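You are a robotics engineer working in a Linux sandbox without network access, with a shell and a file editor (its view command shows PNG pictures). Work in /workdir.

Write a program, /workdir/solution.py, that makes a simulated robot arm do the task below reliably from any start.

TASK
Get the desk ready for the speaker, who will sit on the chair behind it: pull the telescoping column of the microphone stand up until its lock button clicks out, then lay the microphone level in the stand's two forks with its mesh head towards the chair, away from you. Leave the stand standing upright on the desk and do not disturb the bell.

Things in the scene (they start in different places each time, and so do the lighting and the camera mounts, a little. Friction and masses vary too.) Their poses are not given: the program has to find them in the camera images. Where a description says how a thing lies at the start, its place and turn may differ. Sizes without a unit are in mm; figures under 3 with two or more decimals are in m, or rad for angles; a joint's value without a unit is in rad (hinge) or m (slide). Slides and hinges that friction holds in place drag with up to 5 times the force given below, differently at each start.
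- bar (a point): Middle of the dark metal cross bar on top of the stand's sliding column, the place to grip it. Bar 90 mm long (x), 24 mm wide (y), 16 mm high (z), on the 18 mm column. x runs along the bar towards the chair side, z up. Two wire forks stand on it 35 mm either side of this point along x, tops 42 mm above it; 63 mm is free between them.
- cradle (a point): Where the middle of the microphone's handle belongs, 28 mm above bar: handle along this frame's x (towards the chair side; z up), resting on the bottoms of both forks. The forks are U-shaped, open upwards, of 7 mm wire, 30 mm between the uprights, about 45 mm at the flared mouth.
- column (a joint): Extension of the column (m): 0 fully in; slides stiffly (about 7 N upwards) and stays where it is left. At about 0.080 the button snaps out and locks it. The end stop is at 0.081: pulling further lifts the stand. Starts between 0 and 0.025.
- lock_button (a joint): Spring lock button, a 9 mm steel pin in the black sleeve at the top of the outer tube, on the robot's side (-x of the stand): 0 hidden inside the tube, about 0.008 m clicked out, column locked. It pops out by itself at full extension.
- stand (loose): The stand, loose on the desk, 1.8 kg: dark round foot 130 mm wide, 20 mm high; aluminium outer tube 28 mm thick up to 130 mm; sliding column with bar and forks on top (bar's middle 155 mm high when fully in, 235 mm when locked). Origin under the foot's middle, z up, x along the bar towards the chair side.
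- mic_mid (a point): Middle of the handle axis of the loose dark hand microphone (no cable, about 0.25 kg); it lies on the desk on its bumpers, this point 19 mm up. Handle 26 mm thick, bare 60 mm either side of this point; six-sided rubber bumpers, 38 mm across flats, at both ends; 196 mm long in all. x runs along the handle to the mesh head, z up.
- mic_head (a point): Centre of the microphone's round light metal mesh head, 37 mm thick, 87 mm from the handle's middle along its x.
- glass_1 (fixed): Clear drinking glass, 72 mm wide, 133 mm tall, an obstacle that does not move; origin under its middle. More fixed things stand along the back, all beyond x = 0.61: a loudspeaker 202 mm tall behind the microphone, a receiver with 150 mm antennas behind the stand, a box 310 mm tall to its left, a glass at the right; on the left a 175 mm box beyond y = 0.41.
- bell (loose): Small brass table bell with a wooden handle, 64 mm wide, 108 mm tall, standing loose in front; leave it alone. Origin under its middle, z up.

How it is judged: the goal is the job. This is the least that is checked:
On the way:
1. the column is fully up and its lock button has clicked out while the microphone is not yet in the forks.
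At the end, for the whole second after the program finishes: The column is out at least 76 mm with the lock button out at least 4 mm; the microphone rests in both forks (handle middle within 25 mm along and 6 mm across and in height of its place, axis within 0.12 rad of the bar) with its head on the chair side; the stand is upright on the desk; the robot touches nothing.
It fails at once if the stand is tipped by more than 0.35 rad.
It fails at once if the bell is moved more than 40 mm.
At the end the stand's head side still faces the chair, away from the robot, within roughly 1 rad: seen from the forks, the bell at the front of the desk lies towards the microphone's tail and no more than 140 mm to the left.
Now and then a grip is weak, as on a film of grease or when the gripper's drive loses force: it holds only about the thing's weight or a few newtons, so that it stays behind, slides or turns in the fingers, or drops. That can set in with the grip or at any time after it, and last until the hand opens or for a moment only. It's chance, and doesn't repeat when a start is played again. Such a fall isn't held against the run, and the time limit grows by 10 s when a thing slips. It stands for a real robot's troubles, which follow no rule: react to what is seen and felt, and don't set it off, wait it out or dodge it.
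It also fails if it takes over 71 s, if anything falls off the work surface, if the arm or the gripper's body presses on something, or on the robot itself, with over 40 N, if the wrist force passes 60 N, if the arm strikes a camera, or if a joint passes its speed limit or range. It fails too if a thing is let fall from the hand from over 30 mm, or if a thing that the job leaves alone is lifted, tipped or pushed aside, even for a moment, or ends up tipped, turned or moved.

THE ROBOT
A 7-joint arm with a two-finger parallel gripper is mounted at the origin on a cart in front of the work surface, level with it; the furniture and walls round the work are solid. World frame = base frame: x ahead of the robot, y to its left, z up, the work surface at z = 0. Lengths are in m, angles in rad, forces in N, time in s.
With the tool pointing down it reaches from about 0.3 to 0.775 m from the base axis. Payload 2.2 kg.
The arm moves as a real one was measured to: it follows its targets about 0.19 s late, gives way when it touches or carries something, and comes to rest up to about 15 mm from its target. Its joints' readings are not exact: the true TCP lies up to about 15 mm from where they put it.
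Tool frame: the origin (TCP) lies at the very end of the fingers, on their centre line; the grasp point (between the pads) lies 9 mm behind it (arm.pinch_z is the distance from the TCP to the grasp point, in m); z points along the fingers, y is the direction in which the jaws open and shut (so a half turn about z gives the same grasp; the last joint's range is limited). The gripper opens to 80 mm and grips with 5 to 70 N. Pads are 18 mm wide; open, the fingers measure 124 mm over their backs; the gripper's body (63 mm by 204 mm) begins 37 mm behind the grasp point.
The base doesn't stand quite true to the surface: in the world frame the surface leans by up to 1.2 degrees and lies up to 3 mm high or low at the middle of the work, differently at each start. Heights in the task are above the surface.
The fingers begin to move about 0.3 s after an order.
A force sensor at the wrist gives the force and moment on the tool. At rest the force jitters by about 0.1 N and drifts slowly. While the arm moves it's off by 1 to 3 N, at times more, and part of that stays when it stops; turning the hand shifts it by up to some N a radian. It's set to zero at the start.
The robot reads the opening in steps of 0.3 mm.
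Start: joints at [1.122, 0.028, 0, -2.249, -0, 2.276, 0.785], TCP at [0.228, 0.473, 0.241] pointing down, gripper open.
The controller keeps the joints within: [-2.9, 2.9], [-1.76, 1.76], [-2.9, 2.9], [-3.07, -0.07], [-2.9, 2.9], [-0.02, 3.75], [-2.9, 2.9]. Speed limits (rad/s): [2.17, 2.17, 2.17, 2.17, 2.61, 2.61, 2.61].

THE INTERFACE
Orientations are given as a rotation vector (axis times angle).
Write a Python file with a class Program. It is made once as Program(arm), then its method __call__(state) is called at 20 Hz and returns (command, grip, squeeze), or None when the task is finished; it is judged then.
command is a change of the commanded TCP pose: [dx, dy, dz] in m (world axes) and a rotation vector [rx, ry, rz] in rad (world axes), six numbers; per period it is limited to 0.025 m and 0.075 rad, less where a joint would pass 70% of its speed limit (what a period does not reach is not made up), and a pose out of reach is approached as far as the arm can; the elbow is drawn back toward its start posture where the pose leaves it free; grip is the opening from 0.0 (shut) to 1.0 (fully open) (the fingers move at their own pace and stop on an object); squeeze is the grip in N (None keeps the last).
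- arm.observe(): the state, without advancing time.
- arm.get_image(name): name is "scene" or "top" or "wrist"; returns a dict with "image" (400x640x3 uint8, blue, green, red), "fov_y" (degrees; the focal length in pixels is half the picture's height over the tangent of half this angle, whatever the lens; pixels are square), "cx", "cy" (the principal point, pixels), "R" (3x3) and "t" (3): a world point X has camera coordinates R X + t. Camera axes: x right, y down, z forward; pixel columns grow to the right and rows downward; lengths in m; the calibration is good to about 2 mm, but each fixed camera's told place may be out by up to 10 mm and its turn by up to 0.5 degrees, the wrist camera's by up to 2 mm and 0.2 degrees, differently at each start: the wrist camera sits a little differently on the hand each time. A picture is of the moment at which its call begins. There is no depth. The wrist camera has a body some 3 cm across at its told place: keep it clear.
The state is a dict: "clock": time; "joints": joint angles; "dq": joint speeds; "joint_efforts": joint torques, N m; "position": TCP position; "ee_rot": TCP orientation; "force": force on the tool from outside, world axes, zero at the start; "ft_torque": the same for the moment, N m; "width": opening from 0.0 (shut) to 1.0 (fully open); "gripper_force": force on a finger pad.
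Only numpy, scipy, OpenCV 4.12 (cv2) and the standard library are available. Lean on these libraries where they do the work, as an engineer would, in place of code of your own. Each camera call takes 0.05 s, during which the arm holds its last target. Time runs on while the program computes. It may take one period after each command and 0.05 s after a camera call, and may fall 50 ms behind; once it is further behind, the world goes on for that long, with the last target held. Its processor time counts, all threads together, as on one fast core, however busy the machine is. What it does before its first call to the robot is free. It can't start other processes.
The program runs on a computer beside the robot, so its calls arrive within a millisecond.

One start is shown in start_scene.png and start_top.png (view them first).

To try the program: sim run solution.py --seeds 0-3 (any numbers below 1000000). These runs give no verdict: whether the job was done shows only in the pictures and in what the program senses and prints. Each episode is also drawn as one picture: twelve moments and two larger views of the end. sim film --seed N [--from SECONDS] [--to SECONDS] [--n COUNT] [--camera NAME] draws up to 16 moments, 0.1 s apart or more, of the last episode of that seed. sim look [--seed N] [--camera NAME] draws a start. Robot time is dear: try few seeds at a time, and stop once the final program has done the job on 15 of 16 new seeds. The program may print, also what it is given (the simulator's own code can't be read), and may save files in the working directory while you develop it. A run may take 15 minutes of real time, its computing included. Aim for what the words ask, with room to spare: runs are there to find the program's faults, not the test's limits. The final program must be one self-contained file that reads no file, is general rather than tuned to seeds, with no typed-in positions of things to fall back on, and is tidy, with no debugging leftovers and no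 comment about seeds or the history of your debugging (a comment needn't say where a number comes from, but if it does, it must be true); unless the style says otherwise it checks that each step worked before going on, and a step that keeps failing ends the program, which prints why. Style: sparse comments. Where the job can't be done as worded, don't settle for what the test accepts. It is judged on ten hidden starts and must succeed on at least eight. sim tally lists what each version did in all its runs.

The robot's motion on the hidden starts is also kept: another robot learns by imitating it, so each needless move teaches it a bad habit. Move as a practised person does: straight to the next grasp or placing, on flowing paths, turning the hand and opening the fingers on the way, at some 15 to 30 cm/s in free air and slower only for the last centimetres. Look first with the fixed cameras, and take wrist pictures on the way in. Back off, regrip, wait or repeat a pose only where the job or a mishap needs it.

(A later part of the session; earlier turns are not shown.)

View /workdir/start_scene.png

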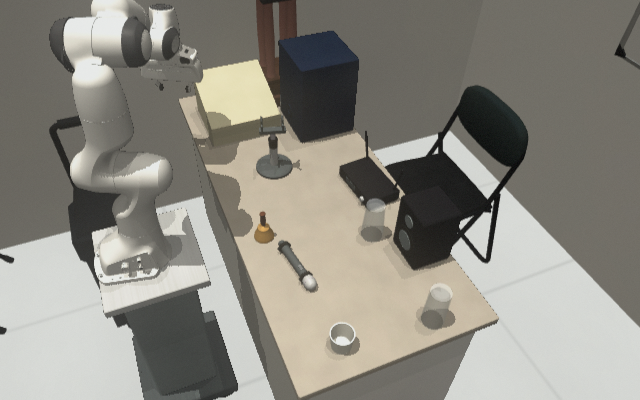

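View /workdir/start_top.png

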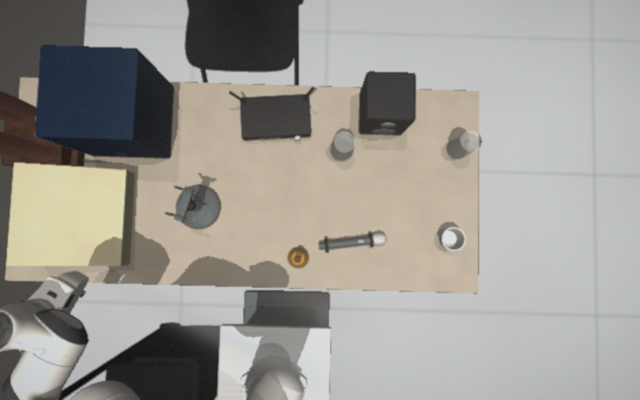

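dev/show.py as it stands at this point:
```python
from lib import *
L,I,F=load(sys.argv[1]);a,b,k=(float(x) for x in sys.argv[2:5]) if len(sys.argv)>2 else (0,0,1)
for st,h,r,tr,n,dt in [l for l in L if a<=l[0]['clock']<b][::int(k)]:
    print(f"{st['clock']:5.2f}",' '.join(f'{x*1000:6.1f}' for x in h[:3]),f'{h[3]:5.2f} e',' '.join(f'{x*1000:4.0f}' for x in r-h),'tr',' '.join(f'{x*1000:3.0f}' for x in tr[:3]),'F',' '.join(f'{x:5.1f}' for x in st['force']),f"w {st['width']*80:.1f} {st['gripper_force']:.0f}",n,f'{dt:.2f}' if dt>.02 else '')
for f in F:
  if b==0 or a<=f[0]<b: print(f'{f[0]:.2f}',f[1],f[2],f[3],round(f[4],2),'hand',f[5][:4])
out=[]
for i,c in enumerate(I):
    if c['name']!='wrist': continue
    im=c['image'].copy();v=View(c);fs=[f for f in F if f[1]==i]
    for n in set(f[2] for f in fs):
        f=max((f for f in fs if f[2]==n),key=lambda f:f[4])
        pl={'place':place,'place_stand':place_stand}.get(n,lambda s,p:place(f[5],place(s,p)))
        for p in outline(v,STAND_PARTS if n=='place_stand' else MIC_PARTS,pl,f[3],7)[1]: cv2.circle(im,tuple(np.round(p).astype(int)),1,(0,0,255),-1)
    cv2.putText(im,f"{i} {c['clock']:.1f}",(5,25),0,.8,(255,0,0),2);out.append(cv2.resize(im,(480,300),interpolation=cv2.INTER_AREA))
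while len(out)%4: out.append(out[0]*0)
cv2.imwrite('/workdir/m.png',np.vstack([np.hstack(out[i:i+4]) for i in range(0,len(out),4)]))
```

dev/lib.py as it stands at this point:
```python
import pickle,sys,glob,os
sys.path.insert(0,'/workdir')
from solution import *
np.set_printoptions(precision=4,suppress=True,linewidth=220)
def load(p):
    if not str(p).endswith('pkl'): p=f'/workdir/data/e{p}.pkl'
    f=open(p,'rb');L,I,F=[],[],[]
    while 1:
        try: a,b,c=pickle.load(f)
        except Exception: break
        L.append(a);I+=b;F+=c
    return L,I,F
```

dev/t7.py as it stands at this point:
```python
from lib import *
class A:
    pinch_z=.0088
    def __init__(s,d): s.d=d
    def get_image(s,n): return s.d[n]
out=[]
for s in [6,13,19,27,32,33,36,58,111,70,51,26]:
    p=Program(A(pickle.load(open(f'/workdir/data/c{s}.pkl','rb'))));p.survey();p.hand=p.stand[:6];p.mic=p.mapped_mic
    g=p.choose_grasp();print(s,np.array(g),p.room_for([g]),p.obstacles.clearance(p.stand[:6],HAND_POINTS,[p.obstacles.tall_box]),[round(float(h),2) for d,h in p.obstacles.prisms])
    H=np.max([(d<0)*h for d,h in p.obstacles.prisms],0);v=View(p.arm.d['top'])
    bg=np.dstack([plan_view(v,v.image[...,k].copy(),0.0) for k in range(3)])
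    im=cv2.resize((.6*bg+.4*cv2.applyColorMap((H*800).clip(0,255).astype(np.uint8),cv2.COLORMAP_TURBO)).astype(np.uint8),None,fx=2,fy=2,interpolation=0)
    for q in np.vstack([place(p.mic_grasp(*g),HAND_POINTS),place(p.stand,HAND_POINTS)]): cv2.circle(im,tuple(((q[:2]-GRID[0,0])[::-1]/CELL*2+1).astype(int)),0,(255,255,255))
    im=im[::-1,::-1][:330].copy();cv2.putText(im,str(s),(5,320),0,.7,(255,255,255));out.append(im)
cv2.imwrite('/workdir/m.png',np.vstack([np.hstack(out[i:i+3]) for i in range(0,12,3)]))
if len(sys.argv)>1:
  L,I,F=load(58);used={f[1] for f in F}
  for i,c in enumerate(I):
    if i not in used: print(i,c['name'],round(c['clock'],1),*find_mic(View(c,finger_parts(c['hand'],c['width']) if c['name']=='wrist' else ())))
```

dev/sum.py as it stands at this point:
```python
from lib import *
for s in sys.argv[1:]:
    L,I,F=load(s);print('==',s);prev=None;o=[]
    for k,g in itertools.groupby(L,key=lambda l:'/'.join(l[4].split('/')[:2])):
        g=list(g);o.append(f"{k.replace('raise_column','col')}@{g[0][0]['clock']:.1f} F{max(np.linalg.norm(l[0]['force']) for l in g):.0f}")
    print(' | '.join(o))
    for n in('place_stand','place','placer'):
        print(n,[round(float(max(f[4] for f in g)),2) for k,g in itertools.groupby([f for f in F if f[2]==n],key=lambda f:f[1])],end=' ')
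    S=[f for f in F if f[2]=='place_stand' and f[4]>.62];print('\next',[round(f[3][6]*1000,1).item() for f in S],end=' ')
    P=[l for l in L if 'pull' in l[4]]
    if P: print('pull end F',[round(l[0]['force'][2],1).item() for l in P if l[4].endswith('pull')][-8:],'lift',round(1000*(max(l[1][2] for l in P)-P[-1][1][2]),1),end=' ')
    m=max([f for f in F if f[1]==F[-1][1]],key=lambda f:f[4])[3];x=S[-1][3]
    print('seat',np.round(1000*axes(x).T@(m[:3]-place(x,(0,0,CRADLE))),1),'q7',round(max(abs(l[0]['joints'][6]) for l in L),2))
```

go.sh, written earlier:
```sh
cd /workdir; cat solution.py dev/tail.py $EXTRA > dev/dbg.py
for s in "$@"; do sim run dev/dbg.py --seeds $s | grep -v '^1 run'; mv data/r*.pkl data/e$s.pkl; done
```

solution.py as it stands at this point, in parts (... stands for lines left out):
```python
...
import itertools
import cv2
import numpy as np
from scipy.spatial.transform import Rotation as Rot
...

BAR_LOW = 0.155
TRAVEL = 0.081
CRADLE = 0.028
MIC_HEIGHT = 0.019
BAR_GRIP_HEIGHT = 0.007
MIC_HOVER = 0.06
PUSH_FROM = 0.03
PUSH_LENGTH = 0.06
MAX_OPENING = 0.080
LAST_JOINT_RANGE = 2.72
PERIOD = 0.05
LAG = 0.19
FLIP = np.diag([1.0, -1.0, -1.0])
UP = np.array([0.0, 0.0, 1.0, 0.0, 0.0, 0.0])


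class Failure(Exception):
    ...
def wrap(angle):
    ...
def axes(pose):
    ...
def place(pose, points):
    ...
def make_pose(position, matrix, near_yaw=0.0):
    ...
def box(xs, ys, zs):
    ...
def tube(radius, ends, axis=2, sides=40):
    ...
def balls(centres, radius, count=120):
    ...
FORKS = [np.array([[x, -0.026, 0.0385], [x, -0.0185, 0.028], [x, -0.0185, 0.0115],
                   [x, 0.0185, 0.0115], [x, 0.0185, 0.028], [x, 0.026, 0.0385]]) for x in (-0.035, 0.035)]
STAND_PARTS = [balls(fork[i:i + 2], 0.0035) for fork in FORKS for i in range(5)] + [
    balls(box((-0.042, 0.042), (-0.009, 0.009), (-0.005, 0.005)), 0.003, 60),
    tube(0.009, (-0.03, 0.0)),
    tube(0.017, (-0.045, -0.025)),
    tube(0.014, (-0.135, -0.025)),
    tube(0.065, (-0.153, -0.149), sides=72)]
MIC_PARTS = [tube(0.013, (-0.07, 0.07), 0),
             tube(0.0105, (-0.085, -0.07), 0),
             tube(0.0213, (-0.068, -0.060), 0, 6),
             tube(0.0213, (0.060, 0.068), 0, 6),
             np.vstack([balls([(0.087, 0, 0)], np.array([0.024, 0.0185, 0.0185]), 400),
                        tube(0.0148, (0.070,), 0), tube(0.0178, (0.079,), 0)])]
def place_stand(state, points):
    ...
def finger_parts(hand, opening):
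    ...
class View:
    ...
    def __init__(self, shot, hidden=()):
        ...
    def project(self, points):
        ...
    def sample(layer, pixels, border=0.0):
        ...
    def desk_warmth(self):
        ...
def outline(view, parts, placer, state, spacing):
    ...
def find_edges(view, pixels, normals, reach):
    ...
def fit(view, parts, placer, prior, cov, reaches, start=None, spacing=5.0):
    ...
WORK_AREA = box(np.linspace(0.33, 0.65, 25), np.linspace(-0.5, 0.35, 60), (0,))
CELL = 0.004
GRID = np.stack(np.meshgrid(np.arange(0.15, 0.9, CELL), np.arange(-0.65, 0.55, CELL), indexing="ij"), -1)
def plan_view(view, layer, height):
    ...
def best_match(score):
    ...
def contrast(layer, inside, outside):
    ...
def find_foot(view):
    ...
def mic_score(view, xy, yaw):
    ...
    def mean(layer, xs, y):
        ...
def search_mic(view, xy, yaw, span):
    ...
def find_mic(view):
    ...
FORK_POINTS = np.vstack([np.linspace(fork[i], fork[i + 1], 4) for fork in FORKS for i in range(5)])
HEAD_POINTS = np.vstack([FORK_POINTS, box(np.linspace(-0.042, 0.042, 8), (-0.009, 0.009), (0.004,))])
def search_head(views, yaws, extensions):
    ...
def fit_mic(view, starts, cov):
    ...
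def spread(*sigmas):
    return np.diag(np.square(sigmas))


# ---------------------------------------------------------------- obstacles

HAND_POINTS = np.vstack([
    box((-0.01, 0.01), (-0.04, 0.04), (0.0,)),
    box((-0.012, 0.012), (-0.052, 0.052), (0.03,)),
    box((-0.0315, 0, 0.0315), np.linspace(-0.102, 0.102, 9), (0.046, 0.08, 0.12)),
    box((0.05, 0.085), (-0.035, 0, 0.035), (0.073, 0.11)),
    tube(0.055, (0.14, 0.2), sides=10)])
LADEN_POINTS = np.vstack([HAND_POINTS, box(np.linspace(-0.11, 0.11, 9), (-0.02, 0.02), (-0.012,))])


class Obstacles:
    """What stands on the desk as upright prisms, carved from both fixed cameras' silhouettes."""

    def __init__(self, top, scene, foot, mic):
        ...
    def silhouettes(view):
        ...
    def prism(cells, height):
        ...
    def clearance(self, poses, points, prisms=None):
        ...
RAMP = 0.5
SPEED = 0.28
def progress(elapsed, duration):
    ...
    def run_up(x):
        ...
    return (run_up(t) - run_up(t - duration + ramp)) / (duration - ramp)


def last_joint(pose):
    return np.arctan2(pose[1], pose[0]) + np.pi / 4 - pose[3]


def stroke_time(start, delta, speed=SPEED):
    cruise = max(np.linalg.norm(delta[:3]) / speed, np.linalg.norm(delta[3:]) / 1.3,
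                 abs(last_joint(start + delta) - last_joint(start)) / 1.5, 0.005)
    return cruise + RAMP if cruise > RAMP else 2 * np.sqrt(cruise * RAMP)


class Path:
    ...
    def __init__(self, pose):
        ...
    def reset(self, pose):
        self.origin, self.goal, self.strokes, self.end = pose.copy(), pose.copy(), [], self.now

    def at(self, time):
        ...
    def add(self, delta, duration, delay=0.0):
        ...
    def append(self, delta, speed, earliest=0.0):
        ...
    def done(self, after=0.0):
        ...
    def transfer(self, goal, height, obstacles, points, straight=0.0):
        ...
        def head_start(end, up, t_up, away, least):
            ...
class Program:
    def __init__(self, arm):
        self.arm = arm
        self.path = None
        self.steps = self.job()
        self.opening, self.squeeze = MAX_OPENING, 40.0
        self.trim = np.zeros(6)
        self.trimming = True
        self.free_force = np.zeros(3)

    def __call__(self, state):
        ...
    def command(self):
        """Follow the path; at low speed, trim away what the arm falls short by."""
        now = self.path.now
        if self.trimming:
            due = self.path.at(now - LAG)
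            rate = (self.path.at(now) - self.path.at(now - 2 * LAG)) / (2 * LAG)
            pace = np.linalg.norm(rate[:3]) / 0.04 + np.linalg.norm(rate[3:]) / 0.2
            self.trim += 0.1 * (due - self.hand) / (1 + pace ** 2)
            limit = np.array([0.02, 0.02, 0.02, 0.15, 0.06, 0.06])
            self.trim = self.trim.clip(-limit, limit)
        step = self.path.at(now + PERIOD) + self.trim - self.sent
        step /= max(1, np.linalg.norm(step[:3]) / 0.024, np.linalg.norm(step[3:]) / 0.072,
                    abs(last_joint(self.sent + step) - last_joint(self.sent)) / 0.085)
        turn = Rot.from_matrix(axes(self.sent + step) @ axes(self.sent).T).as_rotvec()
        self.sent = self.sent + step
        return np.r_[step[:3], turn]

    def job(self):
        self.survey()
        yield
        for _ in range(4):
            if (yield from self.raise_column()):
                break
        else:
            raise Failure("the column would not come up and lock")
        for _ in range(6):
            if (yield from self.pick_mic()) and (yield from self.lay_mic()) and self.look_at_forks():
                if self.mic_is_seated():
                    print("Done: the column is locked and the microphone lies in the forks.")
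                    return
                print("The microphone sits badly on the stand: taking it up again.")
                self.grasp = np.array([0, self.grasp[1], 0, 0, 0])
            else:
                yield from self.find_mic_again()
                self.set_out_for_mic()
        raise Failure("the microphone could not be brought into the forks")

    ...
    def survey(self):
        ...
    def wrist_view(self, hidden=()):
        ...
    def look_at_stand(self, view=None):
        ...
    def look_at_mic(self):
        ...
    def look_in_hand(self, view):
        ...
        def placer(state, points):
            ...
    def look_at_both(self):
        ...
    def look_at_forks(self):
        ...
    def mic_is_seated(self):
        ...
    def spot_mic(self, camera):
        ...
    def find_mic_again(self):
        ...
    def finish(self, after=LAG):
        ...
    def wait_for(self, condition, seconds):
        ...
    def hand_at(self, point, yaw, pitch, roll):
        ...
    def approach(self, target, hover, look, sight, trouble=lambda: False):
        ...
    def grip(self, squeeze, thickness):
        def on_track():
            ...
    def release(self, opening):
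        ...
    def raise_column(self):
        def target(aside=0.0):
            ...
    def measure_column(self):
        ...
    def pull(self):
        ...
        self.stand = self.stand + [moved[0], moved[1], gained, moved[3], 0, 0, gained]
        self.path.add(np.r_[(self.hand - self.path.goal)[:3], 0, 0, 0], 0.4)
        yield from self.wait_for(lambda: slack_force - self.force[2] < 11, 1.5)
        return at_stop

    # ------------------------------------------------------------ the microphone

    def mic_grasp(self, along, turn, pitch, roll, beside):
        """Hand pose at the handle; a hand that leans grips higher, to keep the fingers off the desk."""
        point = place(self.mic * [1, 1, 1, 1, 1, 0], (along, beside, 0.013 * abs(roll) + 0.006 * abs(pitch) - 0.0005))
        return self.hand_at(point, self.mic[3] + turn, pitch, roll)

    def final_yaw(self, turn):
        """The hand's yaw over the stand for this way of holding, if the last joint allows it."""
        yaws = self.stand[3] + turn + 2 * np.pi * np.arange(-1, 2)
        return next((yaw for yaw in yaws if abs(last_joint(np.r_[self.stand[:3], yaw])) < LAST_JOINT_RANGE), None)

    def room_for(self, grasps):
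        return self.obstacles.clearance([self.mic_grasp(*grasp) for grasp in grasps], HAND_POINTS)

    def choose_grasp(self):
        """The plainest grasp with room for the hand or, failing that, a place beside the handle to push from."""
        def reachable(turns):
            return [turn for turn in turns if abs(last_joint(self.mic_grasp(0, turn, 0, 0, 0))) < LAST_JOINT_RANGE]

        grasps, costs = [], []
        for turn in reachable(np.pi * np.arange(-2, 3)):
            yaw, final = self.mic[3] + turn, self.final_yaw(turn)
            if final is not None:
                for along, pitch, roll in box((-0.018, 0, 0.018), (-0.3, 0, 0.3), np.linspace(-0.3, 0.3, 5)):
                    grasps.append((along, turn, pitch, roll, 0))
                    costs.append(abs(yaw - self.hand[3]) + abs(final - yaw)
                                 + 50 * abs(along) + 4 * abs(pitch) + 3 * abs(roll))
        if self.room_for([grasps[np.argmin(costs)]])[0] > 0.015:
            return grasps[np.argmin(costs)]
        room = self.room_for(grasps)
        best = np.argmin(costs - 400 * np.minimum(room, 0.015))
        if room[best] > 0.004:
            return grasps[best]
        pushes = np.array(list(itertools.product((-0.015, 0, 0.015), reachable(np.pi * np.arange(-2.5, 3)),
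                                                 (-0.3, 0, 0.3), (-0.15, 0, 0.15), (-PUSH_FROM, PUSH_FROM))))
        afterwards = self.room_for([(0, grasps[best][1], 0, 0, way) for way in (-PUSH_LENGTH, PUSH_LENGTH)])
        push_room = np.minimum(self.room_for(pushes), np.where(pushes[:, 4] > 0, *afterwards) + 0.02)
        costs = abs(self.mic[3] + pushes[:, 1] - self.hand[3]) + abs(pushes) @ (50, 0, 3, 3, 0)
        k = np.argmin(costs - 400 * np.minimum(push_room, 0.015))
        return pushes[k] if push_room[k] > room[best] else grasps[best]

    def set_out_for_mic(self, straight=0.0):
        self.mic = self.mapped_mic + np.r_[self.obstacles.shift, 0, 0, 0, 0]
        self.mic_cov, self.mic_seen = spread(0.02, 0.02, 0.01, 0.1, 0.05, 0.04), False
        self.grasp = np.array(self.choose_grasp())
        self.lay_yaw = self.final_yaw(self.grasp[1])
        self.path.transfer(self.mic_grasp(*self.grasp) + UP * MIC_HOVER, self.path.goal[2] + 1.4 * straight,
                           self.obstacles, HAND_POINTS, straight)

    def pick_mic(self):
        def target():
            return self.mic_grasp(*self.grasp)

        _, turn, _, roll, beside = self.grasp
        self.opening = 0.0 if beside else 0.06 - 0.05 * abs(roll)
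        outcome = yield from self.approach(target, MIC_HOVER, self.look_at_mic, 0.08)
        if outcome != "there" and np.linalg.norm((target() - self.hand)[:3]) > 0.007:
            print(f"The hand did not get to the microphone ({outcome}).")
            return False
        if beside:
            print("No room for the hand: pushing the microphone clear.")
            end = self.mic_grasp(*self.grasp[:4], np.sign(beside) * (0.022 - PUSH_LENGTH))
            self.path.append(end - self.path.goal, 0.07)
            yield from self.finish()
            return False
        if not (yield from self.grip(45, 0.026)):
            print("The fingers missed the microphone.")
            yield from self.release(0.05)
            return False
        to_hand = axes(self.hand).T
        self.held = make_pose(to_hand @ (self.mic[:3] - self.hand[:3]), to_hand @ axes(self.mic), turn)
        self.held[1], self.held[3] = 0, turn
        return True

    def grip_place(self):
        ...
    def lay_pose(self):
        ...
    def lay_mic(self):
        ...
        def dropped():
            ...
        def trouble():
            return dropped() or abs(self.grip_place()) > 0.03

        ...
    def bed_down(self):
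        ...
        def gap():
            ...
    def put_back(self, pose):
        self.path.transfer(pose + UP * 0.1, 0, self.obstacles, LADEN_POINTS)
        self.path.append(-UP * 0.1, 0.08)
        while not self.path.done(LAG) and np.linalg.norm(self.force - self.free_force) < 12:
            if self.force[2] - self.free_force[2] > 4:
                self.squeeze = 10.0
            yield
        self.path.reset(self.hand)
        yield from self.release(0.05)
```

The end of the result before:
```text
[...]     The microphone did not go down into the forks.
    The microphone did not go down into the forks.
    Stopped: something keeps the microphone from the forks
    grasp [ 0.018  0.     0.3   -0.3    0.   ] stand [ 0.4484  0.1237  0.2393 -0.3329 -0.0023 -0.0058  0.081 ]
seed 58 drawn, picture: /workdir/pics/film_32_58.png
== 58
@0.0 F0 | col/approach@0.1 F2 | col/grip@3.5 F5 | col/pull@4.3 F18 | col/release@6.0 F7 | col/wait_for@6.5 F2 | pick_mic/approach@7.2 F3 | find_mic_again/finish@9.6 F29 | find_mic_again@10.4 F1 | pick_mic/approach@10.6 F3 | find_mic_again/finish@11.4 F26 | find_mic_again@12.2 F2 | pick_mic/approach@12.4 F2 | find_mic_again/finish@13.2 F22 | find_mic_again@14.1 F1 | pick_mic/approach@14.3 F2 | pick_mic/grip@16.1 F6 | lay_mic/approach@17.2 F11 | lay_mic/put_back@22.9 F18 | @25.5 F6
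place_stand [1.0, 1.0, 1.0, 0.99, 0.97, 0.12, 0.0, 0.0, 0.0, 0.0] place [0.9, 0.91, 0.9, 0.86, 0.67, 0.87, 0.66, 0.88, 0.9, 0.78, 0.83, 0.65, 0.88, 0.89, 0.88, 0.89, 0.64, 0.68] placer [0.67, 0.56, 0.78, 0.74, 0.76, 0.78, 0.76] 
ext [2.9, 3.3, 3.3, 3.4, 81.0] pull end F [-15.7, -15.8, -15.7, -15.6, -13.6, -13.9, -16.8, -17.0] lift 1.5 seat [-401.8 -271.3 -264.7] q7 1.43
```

```bash
cd /workdir; python3 dev/show.py 58 16 25.5 3 | cut -c1-160; cat > dev/t9.py <<'E'
from lib import *
class A:
    pinch_z=.0088
    def __init__(s,d): s.d=d
    def get_image(s,n): return s.d[n]
p=Program(A(pickle.load(open(f'/workdir/data/c58.pkl','rb'))));p.survey();p.hand=p.stand[:6];p.mic=p.mapped_mic
print(p.room_for([(0,0,0,0,w) for w in(-.06,.06)]))
for t in(-np.pi/2,np.pi/2):
  for pi in(-.3,0,.3):
    g=(0,t,pi,0,-.03);r=[p.obstacles.clearance(p.mic_grasp(*g),h[None])[0] for h in HAND_POINTS];print(g,last_joint(p.mic_grasp(*g)),min(r),HAND_POINTS[np.argmin(r)])
E
python3 dev/t9.py; python3 -c "
import cv2;cv2.imwrite('m.png',cv2.imread('m.png')[-900:])"
```

View /workdir/m.png

View /workdir/pics/film_32_58.png

```text
16.00  644.9 -246.3   21.7  1.78 e   10   -3   -8  -25   24  -29 tr  -2   1  -1 F   0.0   0.6   0.6 w 45.0 0 pick_mic/approach 
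16.15  646.2 -246.2   15.3  1.78 e    9   -4   -2  -24   22  -26 tr  -0   1  -1 F   0.3   0.6   0.6 w 45.0 0 pick_mic/grip/wait_for 
16.30  648.1 -246.6   14.1  1.78 e    7   -3   -1  -22   19  -23 tr   2  -0  -2 F  -0.3   1.2   0.3 w 45.0 0 pick_mic/grip/wait_for 
16.45  650.1 -246.2   14.3  1.78 e    5   -4   -1  -20   15  -18 tr   4  -1  -2 F  -0.4   1.9   0.4 w 45.0 0 pick_mic/grip/wait_for 
16.60  652.1 -245.8   14.3  1.77 e    3   -4   -1  -16   10  -13 tr   5  -2  -2 F  -0.5   2.9   0.5 w 45.0 0 pick_mic/grip/wait_for 
16.75  653.6 -245.6   13.9  1.77 e    2   -4   -0  -13    6   -8 tr   6  -4  -2 F  -1.0   3.2   0.9 w 45.0 0 pick_mic/grip 
16.90  654.5 -245.5   13.5  1.77 e    1   -4   -0  -11    4   -5 tr   6  -5  -2 F  -1.5   3.5   1.1 w 45.0 0 pick_mic/grip 
17.05  655.0 -245.5   13.2  1.77 e    0   -4    0  -10    2   -3 tr   6  -6  -2 F  -1.8   4.5   1.2 w 39.0 0 pick_mic/grip 
17.20  655.2 -245.5   13.1  1.76 e    0   -4    0   -8    2   -2 tr   6  -7  -2 F  -2.6   5.1   2.3 w 25.6 43 pick_mic/grip 
17.35  655.3 -245.5   13.1  1.76 e   -0   -4    1   -8    2   -2 tr   6  -8  -2 F  -2.5   5.0   1.6 w 25.6 43 lay_mic/approach 
17.50  655.3 -245.5   13.2  1.76 e   -0   -4   12   -8    1   -2 tr   6  -9  -2 F  -3.1   5.8   1.2 w 25.6 43 lay_mic/approach 
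17.65  655.6 -245.6   13.8  1.76 e   -0   -4   38   -8    0   -2 tr   6  -9  -2 F  -2.1   5.9  -3.7 w 25.6 43 lay_mic/approach 
17.80  660.7 -245.3   24.6  1.76 e   -5   -4   64   -6   -6   11 tr   6  -9  -2 F  -2.8   8.1  -4.7 w 25.6 43 lay_mic/approach 
17.95  668.3 -244.2   53.7  1.76 e  -13   -6   73   -2   -9   20 tr   6  -9  -1 F  -0.7   8.2  -4.5 w 25.6 43 lay_mic/approach 
18.10  673.2 -243.4   95.0  1.75 e  -18   -6   70    1   -8   23 tr   6  -9  -1 F  -1.3   8.8  -3.6 w 25.6 43 lay_mic/approach 
18.25  674.2 -244.1  138.5  1.74 e  -24    4   64  -38   -9   31 tr   6 -10  -1 F   1.3   3.2  -3.7 w 25.6 43 lay_mic/approach 
18.40  669.9 -254.2  183.9  1.69 e    0    0    0    0    0    0 tr   6 -10  -1 F   0.7  -1.1  -2.0 w 25.6 43 lay_mic/approach 
18.55  663.4 -245.1  221.2  1.61 e    7   -9  -35   79    1   -5 tr   7 -11  -9 F  -0.1   1.2   2.6 w 25.6 43 lay_mic/approach 
18.70  667.9 -242.6  214.5  1.64 e    2  -12  -12   48   -3   10 tr   8 -13 -16 F   0.4   2.0  -0.2 w 25.6 43 lay_mic/approach 
18.85  666.5 -259.1  186.5  1.66 e    2    7   48   10   -8    2 tr   8 -13 -16 F   0.2  -0.6  -4.9 w 25.6 43 lay_mic/approach 
19.00  670.7 -269.0  193.7  1.66 e  -10   31   78  -58  -18   23 tr   8 -13 -16 F   0.3  -0.2  -3.7 w 25.6 43 lay_mic/approach 
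19.15  674.3 -261.7  228.0  1.61 e  -29   50   79 -157  -15   47 tr   8 -13 -16 F   1.1  -0.6  -1.4 w 25.6 43 lay_mic/approach 
19.30  666.7 -234.8  270.2  1.50 e  -39   55   58 -215  -10   48 tr   8 -13 -16 F  -0.1  -1.3  -2.0 w 25.6 43 lay_mic/approach 
19.45  651.3 -196.1  302.7  1.34 e  -42   48   31 -231   -4   45 tr   8 -13 -16 F   0.4  -0.0  -0.8 w 25.6 43 lay_mic/approach 
19.60  631.7 -160.5  315.1  1.17 e  -41   45   18 -234   -1   42 tr   8 -13 -16 F   0.3   0.7  -0.8 w 25.6 43 lay_mic/approach 
19.75  611.3 -131.1  313.3  1.00 e  -38   47   20 -233   -5   39 tr   8 -13 -16 F  -0.7  -0.1  -1.9 w 25.6 43 lay_mic/approach 
19.90  592.7 -103.6  310.5  0.83 e  -38   52   23 -232  -22   49 tr   8 -13 -16 F  -0.1   0.9  -2.0 w 25.6 43 lay_mic/approach 
20.05  574.8  -73.0  309.3  0.66 e  -38   53   24 -231  -26   58 tr   8 -13 -16 F  -0.7   1.3  -2.6 w 25.6 43 lay_mic/approach 
20.25  553.7  -32.9  310.3  0.45 e  -38   51   23 -221  -20   64 tr   8 -13 -16 F  -0.6   1.3  -1.5 w 25.6 43 lay_mic/approach 
20.40  539.6   -7.4  310.3  0.30 e  -42   59   22 -239   -7   69 tr   8 -13 -16 F   0.5  -0.1  -2.1 w 25.6 43 lay_mic/approach 
20.60  517.8   35.9  308.9  0.09 e  -41   55   23 -221   -6   65 tr   8 -13 -16 F  -1.3  -0.3  -1.8 w 25.6 43 lay_mic/approach 
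20.75  503.2   65.8  308.2 -0.06 e  -40   49   23 -202  -21   64 tr   8 -13 -15 F  -0.6   0.1  -1.7 w 25.6 43 lay_mic/approach 
20.95  481.1   99.0  309.7 -0.23 e  -24   26   14  -89  -36   57 tr   8 -13 -15 F  -1.4   2.3  -1.5 w 25.6 43 lay_mic/approach 
21.10  473.5  108.1  307.0 -0.28 e  -16   17   -4  -35  -30   48 tr   7 -13 -15 F  -1.7   0.9  -0.2 w 25.6 43 lay_mic/approach 
21.30  468.5  108.2  285.6 -0.30 e  -11   17   -0  -13  -23   43 tr   7 -12 -15 F  -2.1   1.0  -2.7 w 25.6 43 lay_mic/approach 
21.45  464.9  108.7  274.1 -0.31 e    0    0    0    0    0    0 tr   7 -12 -14 F  -4.6   1.9   6.8 w 25.6 44 lay_mic/approach 0.03
21.65  463.9  112.4  267.5 -0.30 e    1   -4   12   -0    1   -5 tr   7 -13 -13 F  -3.6   4.8   4.6 w 25.6 45 lay_mic/approach 
21.80  466.4  107.8  267.7 -0.31 e   -2    1   32   11   -5   -2 tr   7 -13 -12 F  -2.4   4.1  -3.2 w 25.6 44 lay_mic/approach 
21.95  468.3  101.8  274.6 -0.32 e   -4    7   47   17  -13   10 tr   7 -13 -11 F  -2.6   1.4  -3.6 w 25.6 44 lay_mic/approach 
22.10  472.5   98.3  292.3 -0.32 e  -11   17   37   15  -21   30 tr   7 -13 -11 F  -1.2  -0.1  -2.7 w 25.6 43 lay_mic/approach 0.04
22.30  474.4  101.9  309.1 -0.31 e  -17   23    5    0  -12   40 tr   6 -12  -9 F  -1.4   0.2  -0.8 w 25.6 43 lay_mic/approach 
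22.45  470.0  107.4  305.5 -0.30 e  -13   17   -9   -6  -16   40 tr   5 -11  -9 F  -1.0   1.2  -1.4 w 25.6 43 lay_mic/approach 0.04
22.65  464.0  109.5  286.9 -0.30 e   -7   15   -7   -8  -17   41 tr   5 -11  -8 F  -1.7   0.5  -1.9 w 25.6 43 lay_mic/approach 
22.80  462.5  109.5  273.6 -0.30 e   -5   15   -7   -4  -14   40 tr   5 -10  -8 F  -2.0   0.4  -2.2 w 25.6 43 lay_mic/approach 
22.95  461.8  110.0  261.4 -0.31 e    0    0    0    0    0    0 tr   5 -10  -7 F  -2.3  -0.5   6.3 w 25.6 43 lay_mic/put_back 
23.10  462.6  109.6  261.0 -0.31 e    0   -2    0   15    2   -4 tr   5 -10  -7 F  -2.1   2.4   4.8 w 26.1 10 lay_mic/put_back 
23.25  464.6  105.7  260.9 -0.31 e    5  -11    1   89    4  -14 tr   4  -9  -7 F  -1.7   4.3   4.1 w 26.4 10 lay_mic/put_back 
23.40  468.2   97.4  260.0 -0.25 e   15  -28    1  175   10  -23 tr   4  -9  -7 F  -5.0   4.4   4.3 w 25.6 12 lay_mic/put_back 
23.55  477.2   78.0  260.1 -0.12 e   23  -39    1  222   18  -28 tr   4  -9  -7 F  -5.1   5.6   3.6 w 25.6 12 lay_mic/put_back 
23.70  492.5   48.3  259.8  0.04 e   24  -40    2  237   23  -26 tr   4  -9  -7 F  -3.7   3.7   3.9 w 25.6 11 lay_mic/put_back 
23.85  508.3   14.5  259.7  0.20 e   24  -36    2  245   13  -22 tr   4  -9  -7 F  -3.0   3.0   2.7 w 25.6 12 lay_mic/put_back 
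24.00  525.1  -17.8  259.6  0.38 e   24  -35    2  249    9  -21 tr   4  -9  -7 F  -3.2   3.3   4.6 w 25.6 12 lay_mic/put_back 
24.15  542.8  -48.0  259.3  0.55 e   23  -35    2  250   13  -18 tr   4  -9  -7 F  -3.4   2.7   3.3 w 25.6 11 lay_mic/put_back 
24.30  560.0  -77.8  259.0  0.72 e   22  -35    2  251   16  -15 tr   4  -9  -7 F  -2.6   2.6   3.0 w 25.6 11 lay_mic/put_back 
24.45  577.3 -108.0  258.5  0.90 e   21  -36    3  251   19  -13 tr   4  -9  -7 F  -2.5   3.0   1.6 w 25.6 10 lay_mic/put_back 
24.60  593.7 -138.5  258.0  1.07 e   21  -36    3  250   22  -10 tr   4  -9  -7 F  -2.5   2.9   1.8 w 25.6 10 lay_mic/put_back 
24.75  608.3 -170.3  257.4  1.25 e   23  -34    1  248   15   -7 tr   4  -9  -7 F  -2.1   2.3   0.8 w 25.6 10 lay_mic/put_back 
24.90  623.2 -202.6  256.9  1.42 e   22  -29  -17  227    3    1 tr   4  -9  -7 F  -2.1   4.5   6.0 w 25.6 10 lay_mic/put_back 
25.05  638.0 -228.7  253.8  1.58 e    0    0    0    0    0    0 tr   4  -9  -7 F  -2.0   3.0  11.6 w 25.6 10 lay_mic/put_back/release/wait_for 
25.20  651.1 -249.4  248.4  1.65 e  -13   21    5  -72  -20   35 tr   2  -5  -6 F   0.0   0.6  16.3 w 25.6 10 lay_mic/put_back/release/wait_for 
25.35  651.0 -250.2  249.0  1.61 e  -13   22    5  -30  -14   40 tr  -2   2  -5 F  -1.8  -2.3   5.7 w 25.6 10 lay_mic/put_back/release/wait_for 
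20.10 25 placer [-0.0193 -0.0041 -0.0003 -0.0115 -0.2884  0.3479] 0.67 hand [ 0.569  -0.0624  0.3094  0.5988]
20.45 26 placer [-0.019  -0.004   0.0009 -0.0134 -0.2666  0.3641] 0.56 hand [0.5341 0.0028 0.3099 0.2409]
20.80 27 placer [-0.0202 -0.0037  0.0031 -0.0179 -0.2505  0.4247] 0.78 hand [ 0.497   0.0758  0.3082 -0.1138]
20.80 27 place_stand [ 0.4515  0.1249  0.2388 -0.3328 -0.0021 -0.0061  0.0809] 0.12 hand [ 0.497   0.0758  0.3082 -0.1138]
21.15 28 placer [-0.0197 -0.0037  0.0022 -0.0183 -0.258   0.3446] 0.74 hand [ 0.4722  0.1088  0.3029 -0.2909]
21.15 28 place_stand [ 0.4484  0.1237  0.2393 -0.3329 -0.0023 -0.0058  0.081 ] 0.0 hand [ 0.4722  0.1088  0.3029 -0.2909]
21.45 29 placer [-0.02   -0.0033  0.0032 -0.0216 -0.2508  0.3833] 0.76 hand [ 0.4649  0.1087  0.2741 -0.3055]
21.45 29 place_stand [ 0.4484  0.1237  0.2393 -0.3329 -0.0023 -0.0058  0.081 ] 0.0 hand [ 0.4649  0.1087  0.2741 -0.3055]
22.10 30 placer [-0.02   -0.0031  0.0033 -0.0246 -0.2473  0.3618] 0.78 hand [ 0.4725  0.0983  0.2923 -0.3213]
22.10 30 place_stand [ 0.4484  0.1237  0.2393 -0.3329 -0.0023 -0.0058  0.081 ] 0.0 hand [ 0.4725  0.0983  0.2923 -0.3213]
22.45 31 placer [-0.0199 -0.0029  0.0032 -0.026  -0.2472  0.4016] 0.76 hand [ 0.47    0.1074  0.3055 -0.3025]
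22.45 31 place_stand [ 0.4484  0.1237  0.2393 -0.3329 -0.0023 -0.0058  0.081 ] 0.0 hand [ 0.47    0.1074  0.3055 -0.3025]
[-0.0475  0.0168]
(0, -1.5707963267948966, -0.3, 0, -0.03) 0.23342504972112182 -0.03725000098347664 [ 0.085 -0.035  0.073]
(0, -1.5707963267948966, 0, 0, -0.03) 0.23156802279339572 -0.05012500286102295 [ 0.085 -0.035  0.073]
(0, -1.5707963267948966, 0.3, 0, -0.03) 0.22969977512765877 -0.051500000059604645 [ 0.05  -0.035  0.11 ]
(0, 1.5707963267948966, -0.3, 0, -0.03) -2.9118928784621345 -0.048250000923871994 [-0.0445  0.0323  0.14  ]
(0, 1.5707963267948966, 0, 0, -0.03) -2.9100246307963973 -0.0200817808508873 [-0.055  0.     0.14 ]
(0, 1.5707963267948966, 0.3, 0, -0.03) -2.9081676038686712 -0.0025312500074505806 [-0.0315  0.102   0.046 ]
```

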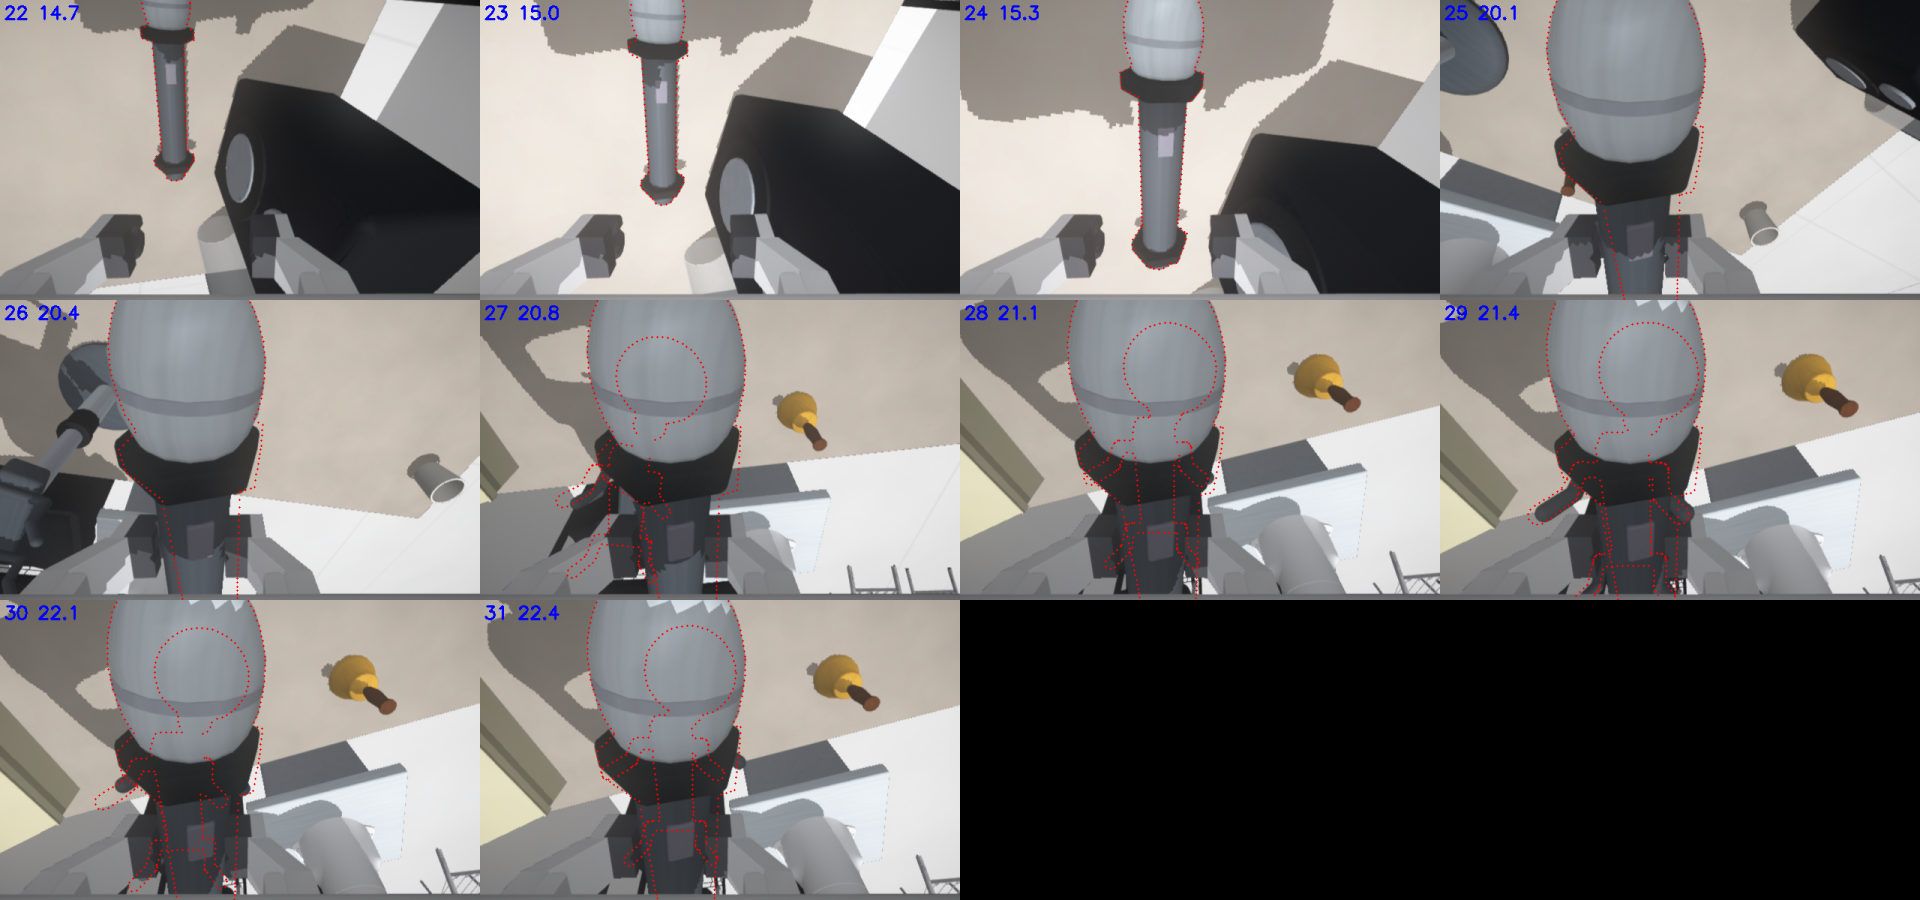

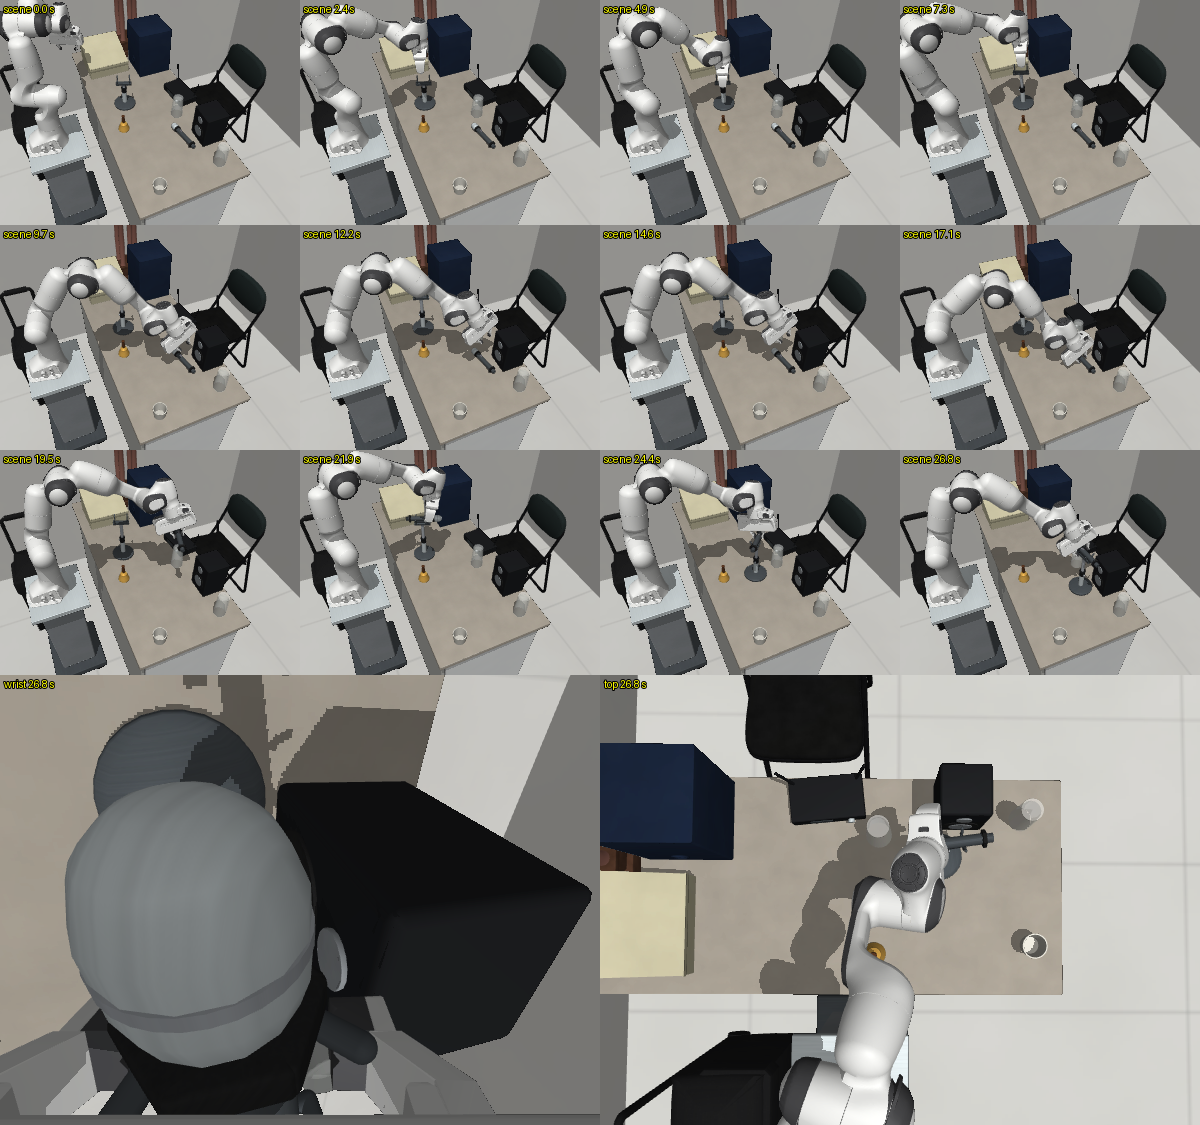

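```bash
cd /workdir; python3 - <<'E'
s=open('solution.py').read()
def rep(a,b):
    global s
    assert s.count(a)==1,(a,s.count(a)); s=s.replace(a,b)
def sect(a,b,t):
    global s
    i=s.index(a); j=s.index(b,i) if b else len(s); s=s[:i]+t+s[j:]
rep("PUSH_FROM = 0.03\nPUSH_LENGTH = 0.06\n","MAX_OFF_CENTRE = 0.03  # of a grip that still fits between the forks\n")
rep("        self.origin, self.goal, self.strokes, self.end = pose.copy(), pose.copy(), [], self.now","        self.origin, self.goal, self.strokes = pose.copy(), pose.copy(), []\n        self.begin = self.end = self.now")
rep('''"""Follow the path; at low speed, trim away what the arm falls short by."""''','''"""Follow the path; at low speed and in free air, trim away what the arm falls short by."""''')
rep("        if self.trimming:\n","        if self.trimming and now > self.path.begin + 0.8 and np.linalg.norm(self.force - self.free_force) < 2.5:\n")
rep("            self.trim += 0.1 * (due - self.hand) / (1 + pace ** 2)\n","            slow = 1 / (1 + pace ** 2)\n            self.trim += 0.1 * slow * (due - self.hand) - 0.03 * (1 - slow) * self.trim\n")
rep("def mic_grasp(self, along, turn, pitch, roll, beside)","def mic_grasp(self, along, turn, pitch, roll)")
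rep("(along, beside, 0.013","(along, 0, 0.013")
rep("np.array([0, self.grasp[1], 0, 0, 0])","np.array([0, self.grasp[1], 0, 0])")
rep("        self.free_force = np.zeros(3)\n","        self.free_force = np.zeros(3)\n        self.least_room = 0.005\n")
sect("    def choose_grasp","    def set_out_for_mic",'''    def choose_grasp(self):
        """The plainest grasp with room for the hand; near an end of the handle only if its middle has none."""
        turnings = {}
        for turn in np.pi * np.arange(-2, 3):
            pose, final = self.mic_grasp(0, turn, 0, 0), self.final_yaw(turn)
            if final is not None and abs(last_joint(pose)) < LAST_JOINT_RANGE:
                turnings[turn] = abs(pose[3] - self.hand[3]) + abs(final - pose[3])
        plain, ample = (0, min(turnings, key=turnings.get), 0, 0), self.least_room + 0.01
        if self.room_for([plain])[0] > ample:
            return plain
        for alongs in ((-0.018, 0, 0.018), (-0.044, 0.044)):
            grasps = np.array(list(itertools.product(alongs, turnings, (-0.3, 0, 0.3), np.linspace(-0.3, 0.3, 5))))
            costs = [turnings[turn] for turn in grasps[:, 1]] + abs(grasps) @ (50, 0, 4, 3)
            room = self.room_for(grasps)
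            best = np.argmin(costs - 400 * np.minimum(room, ample))
            if room[best] > self.least_room:
                break
        return grasps[best]

    def way_clear(self):
        """The shortest free move over the desk that leaves room for a grasp at the handle's middle."""
        moves = np.array([[way * np.cos(angle), way * np.sin(angle), 0, 0, 0, 0]
                          for way in (0.03, 0.05, 0.07, 0.1) for angle in np.arange(16) * np.pi / 8])
        middles = self.mic_grasp(0, self.grasp[1], 0, 0) + moves
        room = np.minimum(self.obstacles.clearance(middles, LADEN_POINTS), self.least_room + 0.02)
        for share in (0.25, 0.5, 1):
            room += np.minimum(self.obstacles.clearance(self.hand + share * moves, HAND_POINTS), 0.005)
            room += np.minimum(self.obstacles.clearance(self.mic + share * moves, MIC_POINTS), 0.01)
        return moves[np.argmax(np.where(middles[:, 0] > 0.38, room, -1))]

''')
rep("LADEN_POINTS = np.vstack([HAND_POINTS, box(np.linspace(-0.11, 0.11, 9), (-0.02, 0.02), (-0.012,))])","MIC_POINTS = box(np.linspace(-0.11, 0.11, 9), (-0.02, 0.02), (-0.012,))\nLADEN_POINTS = np.vstack([HAND_POINTS, MIC_POINTS])")
rep("_, turn, _, roll, beside = self.grasp\n        self.opening = 0.0 if beside else 0.06","along, turn, _, roll = self.grasp\n        self.opening = 0.06")
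rep("""({outcome}).")
""","""({outcome}).")
            self.least_room += 0.01
""")
sect("        if beside:\n","        if not (yield from self.grip(45","")
rep("        to_hand = axes(self.hand).T\n",'''        if abs(along) > MAX_OFF_CENTRE:
            print("No room for the hand at the handle's middle: drawing the microphone clear.")
            self.path.append(self.way_clear() + UP * 0.002, 0.12)
            yield from self.finish()
            yield from self.release(0.045)
            return False
        to_hand = axes(self.hand).T
''')
rep("        self.path.transfer(pose + UP * 0.1, 0, self.obstacles, LADEN_POINTS)\n","""        height = self.stand[2] + 0.12
        self.path.transfer(pose + UP * 0.1, height, self.obstacles, LADEN_POINTS, 0.9 * (height - self.path.goal[2]))
""")
open('solution.py','w').write(s)
E
python3 dev/t7.py | cut -c1-70; python3 - <<'E'
import numpy as np
n=bad=0
r=np.random.default_rng(0)
for lim in(2.72,2.8,2.85):
  bad=0
  for _ in range(20000):
    azs=r.uniform(-.05,.55);azm=r.uniform(-.8,-.2);ys=r.uniform(-.6,.6);ym=r.uniform(-np.pi,np.pi)
    bad+=not any(abs(azm+.785-ym-t)<lim and any(abs(azs+.785-ys-t-2*np.pi*k)<lim for k in(-1,0,1)) for t in np.pi*np.arange(-2,3))
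  print(lim,bad/20000)
E
cat > dev/t10.py <<'E'
from lib import *
for s in (0,27,11,19,58,111):
    L,I,F=load(s);e=np.array([[l[0]['joints'][6]-last_joint(l[1]),l[0]['joints'][6]] for l in L]);print(s,e.min(0),e.max(0),e[-1])
E
python3 dev/t10.py
```

```text
6 [0.018 0.    0.3   0.3  ] [0.0149] [0.0502] [0.06, 0.12, 0.07, 0.14,
13 [0. 0. 0. 0.] [0.1096] [-0.0119] [0.06, 0.12, 0.07, 0.14, 0.14, 0.2
19 [0.  0.  0.  0.3] [0.0166] [0.0875] [0.06, 0.12, 0.07, 0.14, 0.14, 
27 [-0.044  0.     0.    -0.15 ] [-0.006] [0.2645] [0.06, 0.12, 0.07, 
32 [0. 0. 0. 0.] [0.0399] [0.2253] [0.06, 0.12, 0.07, 0.14, 0.14, 0.21
33 [0. 0. 0. 0.] [0.0447] [0.0503] [0.06, 0.12, 0.07, 0.14, 0.14, 0.21
36 [ 0.     -3.1416  0.     -0.3   ] [0.0231] [0.1071] [0.06, 0.12, 0.
58 [ 0.044  0.     0.3   -0.3  ] [0.0154] [0.1638] [0.06, 0.12, 0.07, 
111 [ 0.018  0.     0.3   -0.3  ] [0.0139] [0.2107] [0.06, 0.12, 0.07,
70 [-0.018  0.    -0.3   -0.3  ] [0.018] [0.0984] [0.06, 0.12, 0.07, 0
51 [0.     3.1416 0.     0.    ] [0.0316] [0.078] [0.06, 0.12, 0.07, 0
26 [0. 0. 0. 0.] [0.0245] [0.2456] [0.06, 0.12, 0.07, 0.14, 0.14, 0.21
2.72 0.0067
2.8 0.00325
2.85 0.00135
0 [-0.0514 -1.6365] [0.0287 1.5372] [ 0.0284 -1.6365]
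27 [-0.0523 -2.1832] [0.0807 2.4541] [-0.0008 -2.1832]
11 [-0.1337  0.7854] [0.0749 2.2564] [-0.0452  1.7715]
19 [-0.5614 -0.4489] [0.0093 1.831 ] [0.0017 1.8292]
58 [-0.0867 -1.2504] [0.3134 1.4289] [ 0.201  -0.9558]
111 [-0.0241  0.2052] [0.4496 0.7854] [0.0448 0.6448]
```

```bash
cd /workdir; python3 - <<'E'
s=open('solution.py').read()
def rep(a,b):
    global s
    assert s.count(a)==1,(a,s.count(a)); s=s.replace(a,b)
rep("    return np.arctan2(pose[1], pose[0]) + np.pi / 4 - pose[3]\n",'''    """Roughly the angle of the arm's last joint at this hand pose."""
    heading = pose[3] - np.arctan2(pose[1], pose[0])
    sideways_lean = pose[4] * np.sin(heading) - pose[5] * np.cos(heading)
    return np.pi / 4 - heading + 0.4 * sideways_lean / (pose[:3] @ pose[:3])
''')
rep("np.r_[self.stand[:3], yaw])","np.r_[self.stand[:3], yaw, 0, 0])")
rep("        return next((yaw for yaw in yaws if abs(last_joint(np.r_[self.stand[:3], yaw, 0, 0])) < LAST_JOINT_RANGE), None)","        return next((yaw for yaw in yaws if within_range(np.r_[self.stand[:3], yaw, 0, 0])), None)")
rep("def stroke_time(","def within_range(pose):\n    return abs(last_joint(pose)) < 2.76\n\n\ndef stroke_time(");rep("LAST_JOINT_RANGE = 2.72\n","")
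rep("""            if final is not None and abs(last_joint(pose)) < LAST_JOINT_RANGE:
                turnings[turn] = abs(pose[3] - self.hand[3]) + abs(final - pose[3])""","""            if within_range(pose):
                turnings[turn] = abs(pose[3] - self.hand[3]) + (20 if final is None else abs(final - pose[3]))""")
rep("""        return self.obstacles.clearance([self.mic_grasp(*grasp) for grasp in grasps], HAND_POINTS)""","""        poses = [self.mic_grasp(*grasp) for grasp in grasps]
        return np.where([within_range(pose) for pose in poses], self.obstacles.clearance(poses, HAND_POINTS), -1)""")
rep('''        """The shortest free move over the desk that leaves room for a grasp at the handle's middle."""
        moves = np.array([[way * np.cos(angle), way * np.sin(angle), 0, 0, 0, 0]
                          for way in (0.03,''','''        """The shortest free move over the desk after which the handle's middle can be taken to the forks."""
        spin = 0.55 * np.sign(wrap(last_joint(self.mic))) if self.lay_yaw is None else 0
        moves = np.array([[way * np.cos(angle), way * np.sin(angle), 0, spin, 0, 0]
                          for way in (0, 0.03,''')
rep("""        if abs(along) > MAX_OFF_CENTRE:
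            print("No room for the hand at the handle's middle: drawing the microphone clear.")""","""        if abs(along) > MAX_OFF_CENTRE or self.lay_yaw is None:
            print("The microphone cannot be taken as it lies: shifting it first.")""")
rep("abs(self.grip_place()) > 0.03","abs(self.grip_place()) > MAX_OFF_CENTRE")
open('solution.py','w').write(s)
E
python3 dev/t10.py; bash dev/go.sh 58 27; python3 dev/sum.py 58 27
```

```text
0 [-0.0715 -1.6365] [0.0462 1.5372] [ 0.0134 -1.6365]
27 [-0.0657 -2.1832] [0.0998 2.4541] [-0.025  -2.1832]
11 [-0.1396  0.7854] [0.0894 2.2564] [-0.0171  1.7715]
19 [-0.0935 -0.4489] [0.2842 1.831 ] [-0.0202  1.8292]
58 [-0.1443 -1.2504] [0.09   1.4289] [ 0.0775 -0.9558]
111 [-0.125   0.2052] [0.049  0.7854] [-0.0429  0.6448]
seed 58: ran (24.98 s, 0.08 s of it while the program computed)
  peaks (forces smoothed over 0.04 s; joint_speed as a share of its limit): {'wrist_N': 17.79, 'joint_speed': 0.61}
  printed:
    The microphone cannot be taken as it lies: shifting it first.
    Done: the column is locked and the microphone lies in the forks.
    grasp [0. 0. 0. 0.] stand [ 0.4479  0.1229  0.2392 -0.3338 -0.0032 -0.0075  0.0804]
seed 58 drawn, picture: /workdir/pics/film_33_58.png
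seed 27: ran (26.1 s)
  peaks (forces smoothed over 0.04 s; joint_speed as a share of its limit): {'wrist_N': 17.74, 'joint_speed': 0.61}
  printed:
    The microphone cannot be taken as it lies: shifting it first.
    Done: the column is locked and the microphone lies in the forks.
    grasp [0. 0. 0. 0.] stand [ 0.4619 -0.0142  0.24   -0.1988 -0.0237 -0.0095  0.0802]
seed 27 drawn, picture: /workdir/pics/film_34_27.png
== 58
@0.0 F0 | col/approach@0.2 F3 | col/grip@3.6 F4 | col/pull@4.4 F18 | col/release@6.2 F10 | col/wait_for@6.7 F2 | pick_mic/approach@7.4 F3 | pick_mic/grip@10.7 F2 | pick_mic/finish@11.4 F6 | pick_mic/release@12.7 F4 | find_mic_again/finish@13.2 F2 | find_mic_again@14.5 F1 | pick_mic/approach@15.0 F3 | pick_mic/grip@17.0 F1 | lay_mic/approach@18.4 F4 | lay_mic/release@22.1 F2 | lay_mic/finish@22.6 F2 | @23.6 F1
place_stand [1.0, 1.0, 1.0, 0.99, 0.97, 1.0, 1.0, 1.0] place [0.85, 0.91, 0.69, 0.72, 0.78, 0.56, 0.82, 0.86, 0.87, 0.95, 0.92, 0.79] placer [0.78, 0.72, 0.76, 0.87, 0.9] 
ext [2.9, 3.3, 3.3, 3.4, 80.5, 80.4, 80.4, 80.4] pull end F [-16.0, -15.8, -15.6, -14.3, -14.1, -16.7, -17.0, -17.2] lift 1.5 seat [ 2.1 -1.9 -0.2] q7 1.52
== 27
@0.0 F0 | col/approach@0.1 F2 | col/grip@4.0 F5 | col/pull@4.8 F18 | col/release@6.6 F6 | col/wait_for@7.1 F2 | pick_mic/approach@7.8 F3 | pick_mic/grip@11.8 F3 | pick_mic/finish@12.7 F4 | pick_mic/release@14.0 F2 | find_mic_again/finish@14.5 F2 | find_mic_again@15.8 F1 | pick_mic/approach@16.0 F2 | pick_mic/grip@18.1 F5 | lay_mic/approach@19.1 F5 | lay_mic/release@23.2 F2 | lay_mic/finish@23.7 F2 | @24.8 F1
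place_stand [1.0, 1.0, 1.0, 0.98, 0.94, 1.0, 1.0, 0.97] place [0.95, 0.95, 0.96, 0.95, 0.96, 0.94, 0.94, 0.61, 0.56, 0.96, 0.94, 0.92, 0.87] placer [0.88, 0.88, 0.88, 0.84, 0.89, 0.88] 
ext [2.8, 2.4, 2.3, 2.4, 80.3, 80.2, 80.1, 80.2] pull end F [-15.4, -15.2, -15.0, -15.3, -14.2, -16.4, -16.8, -17.4] lift 1.6 seat [-0.4 -1.3 -0.9] q7 2.49
```

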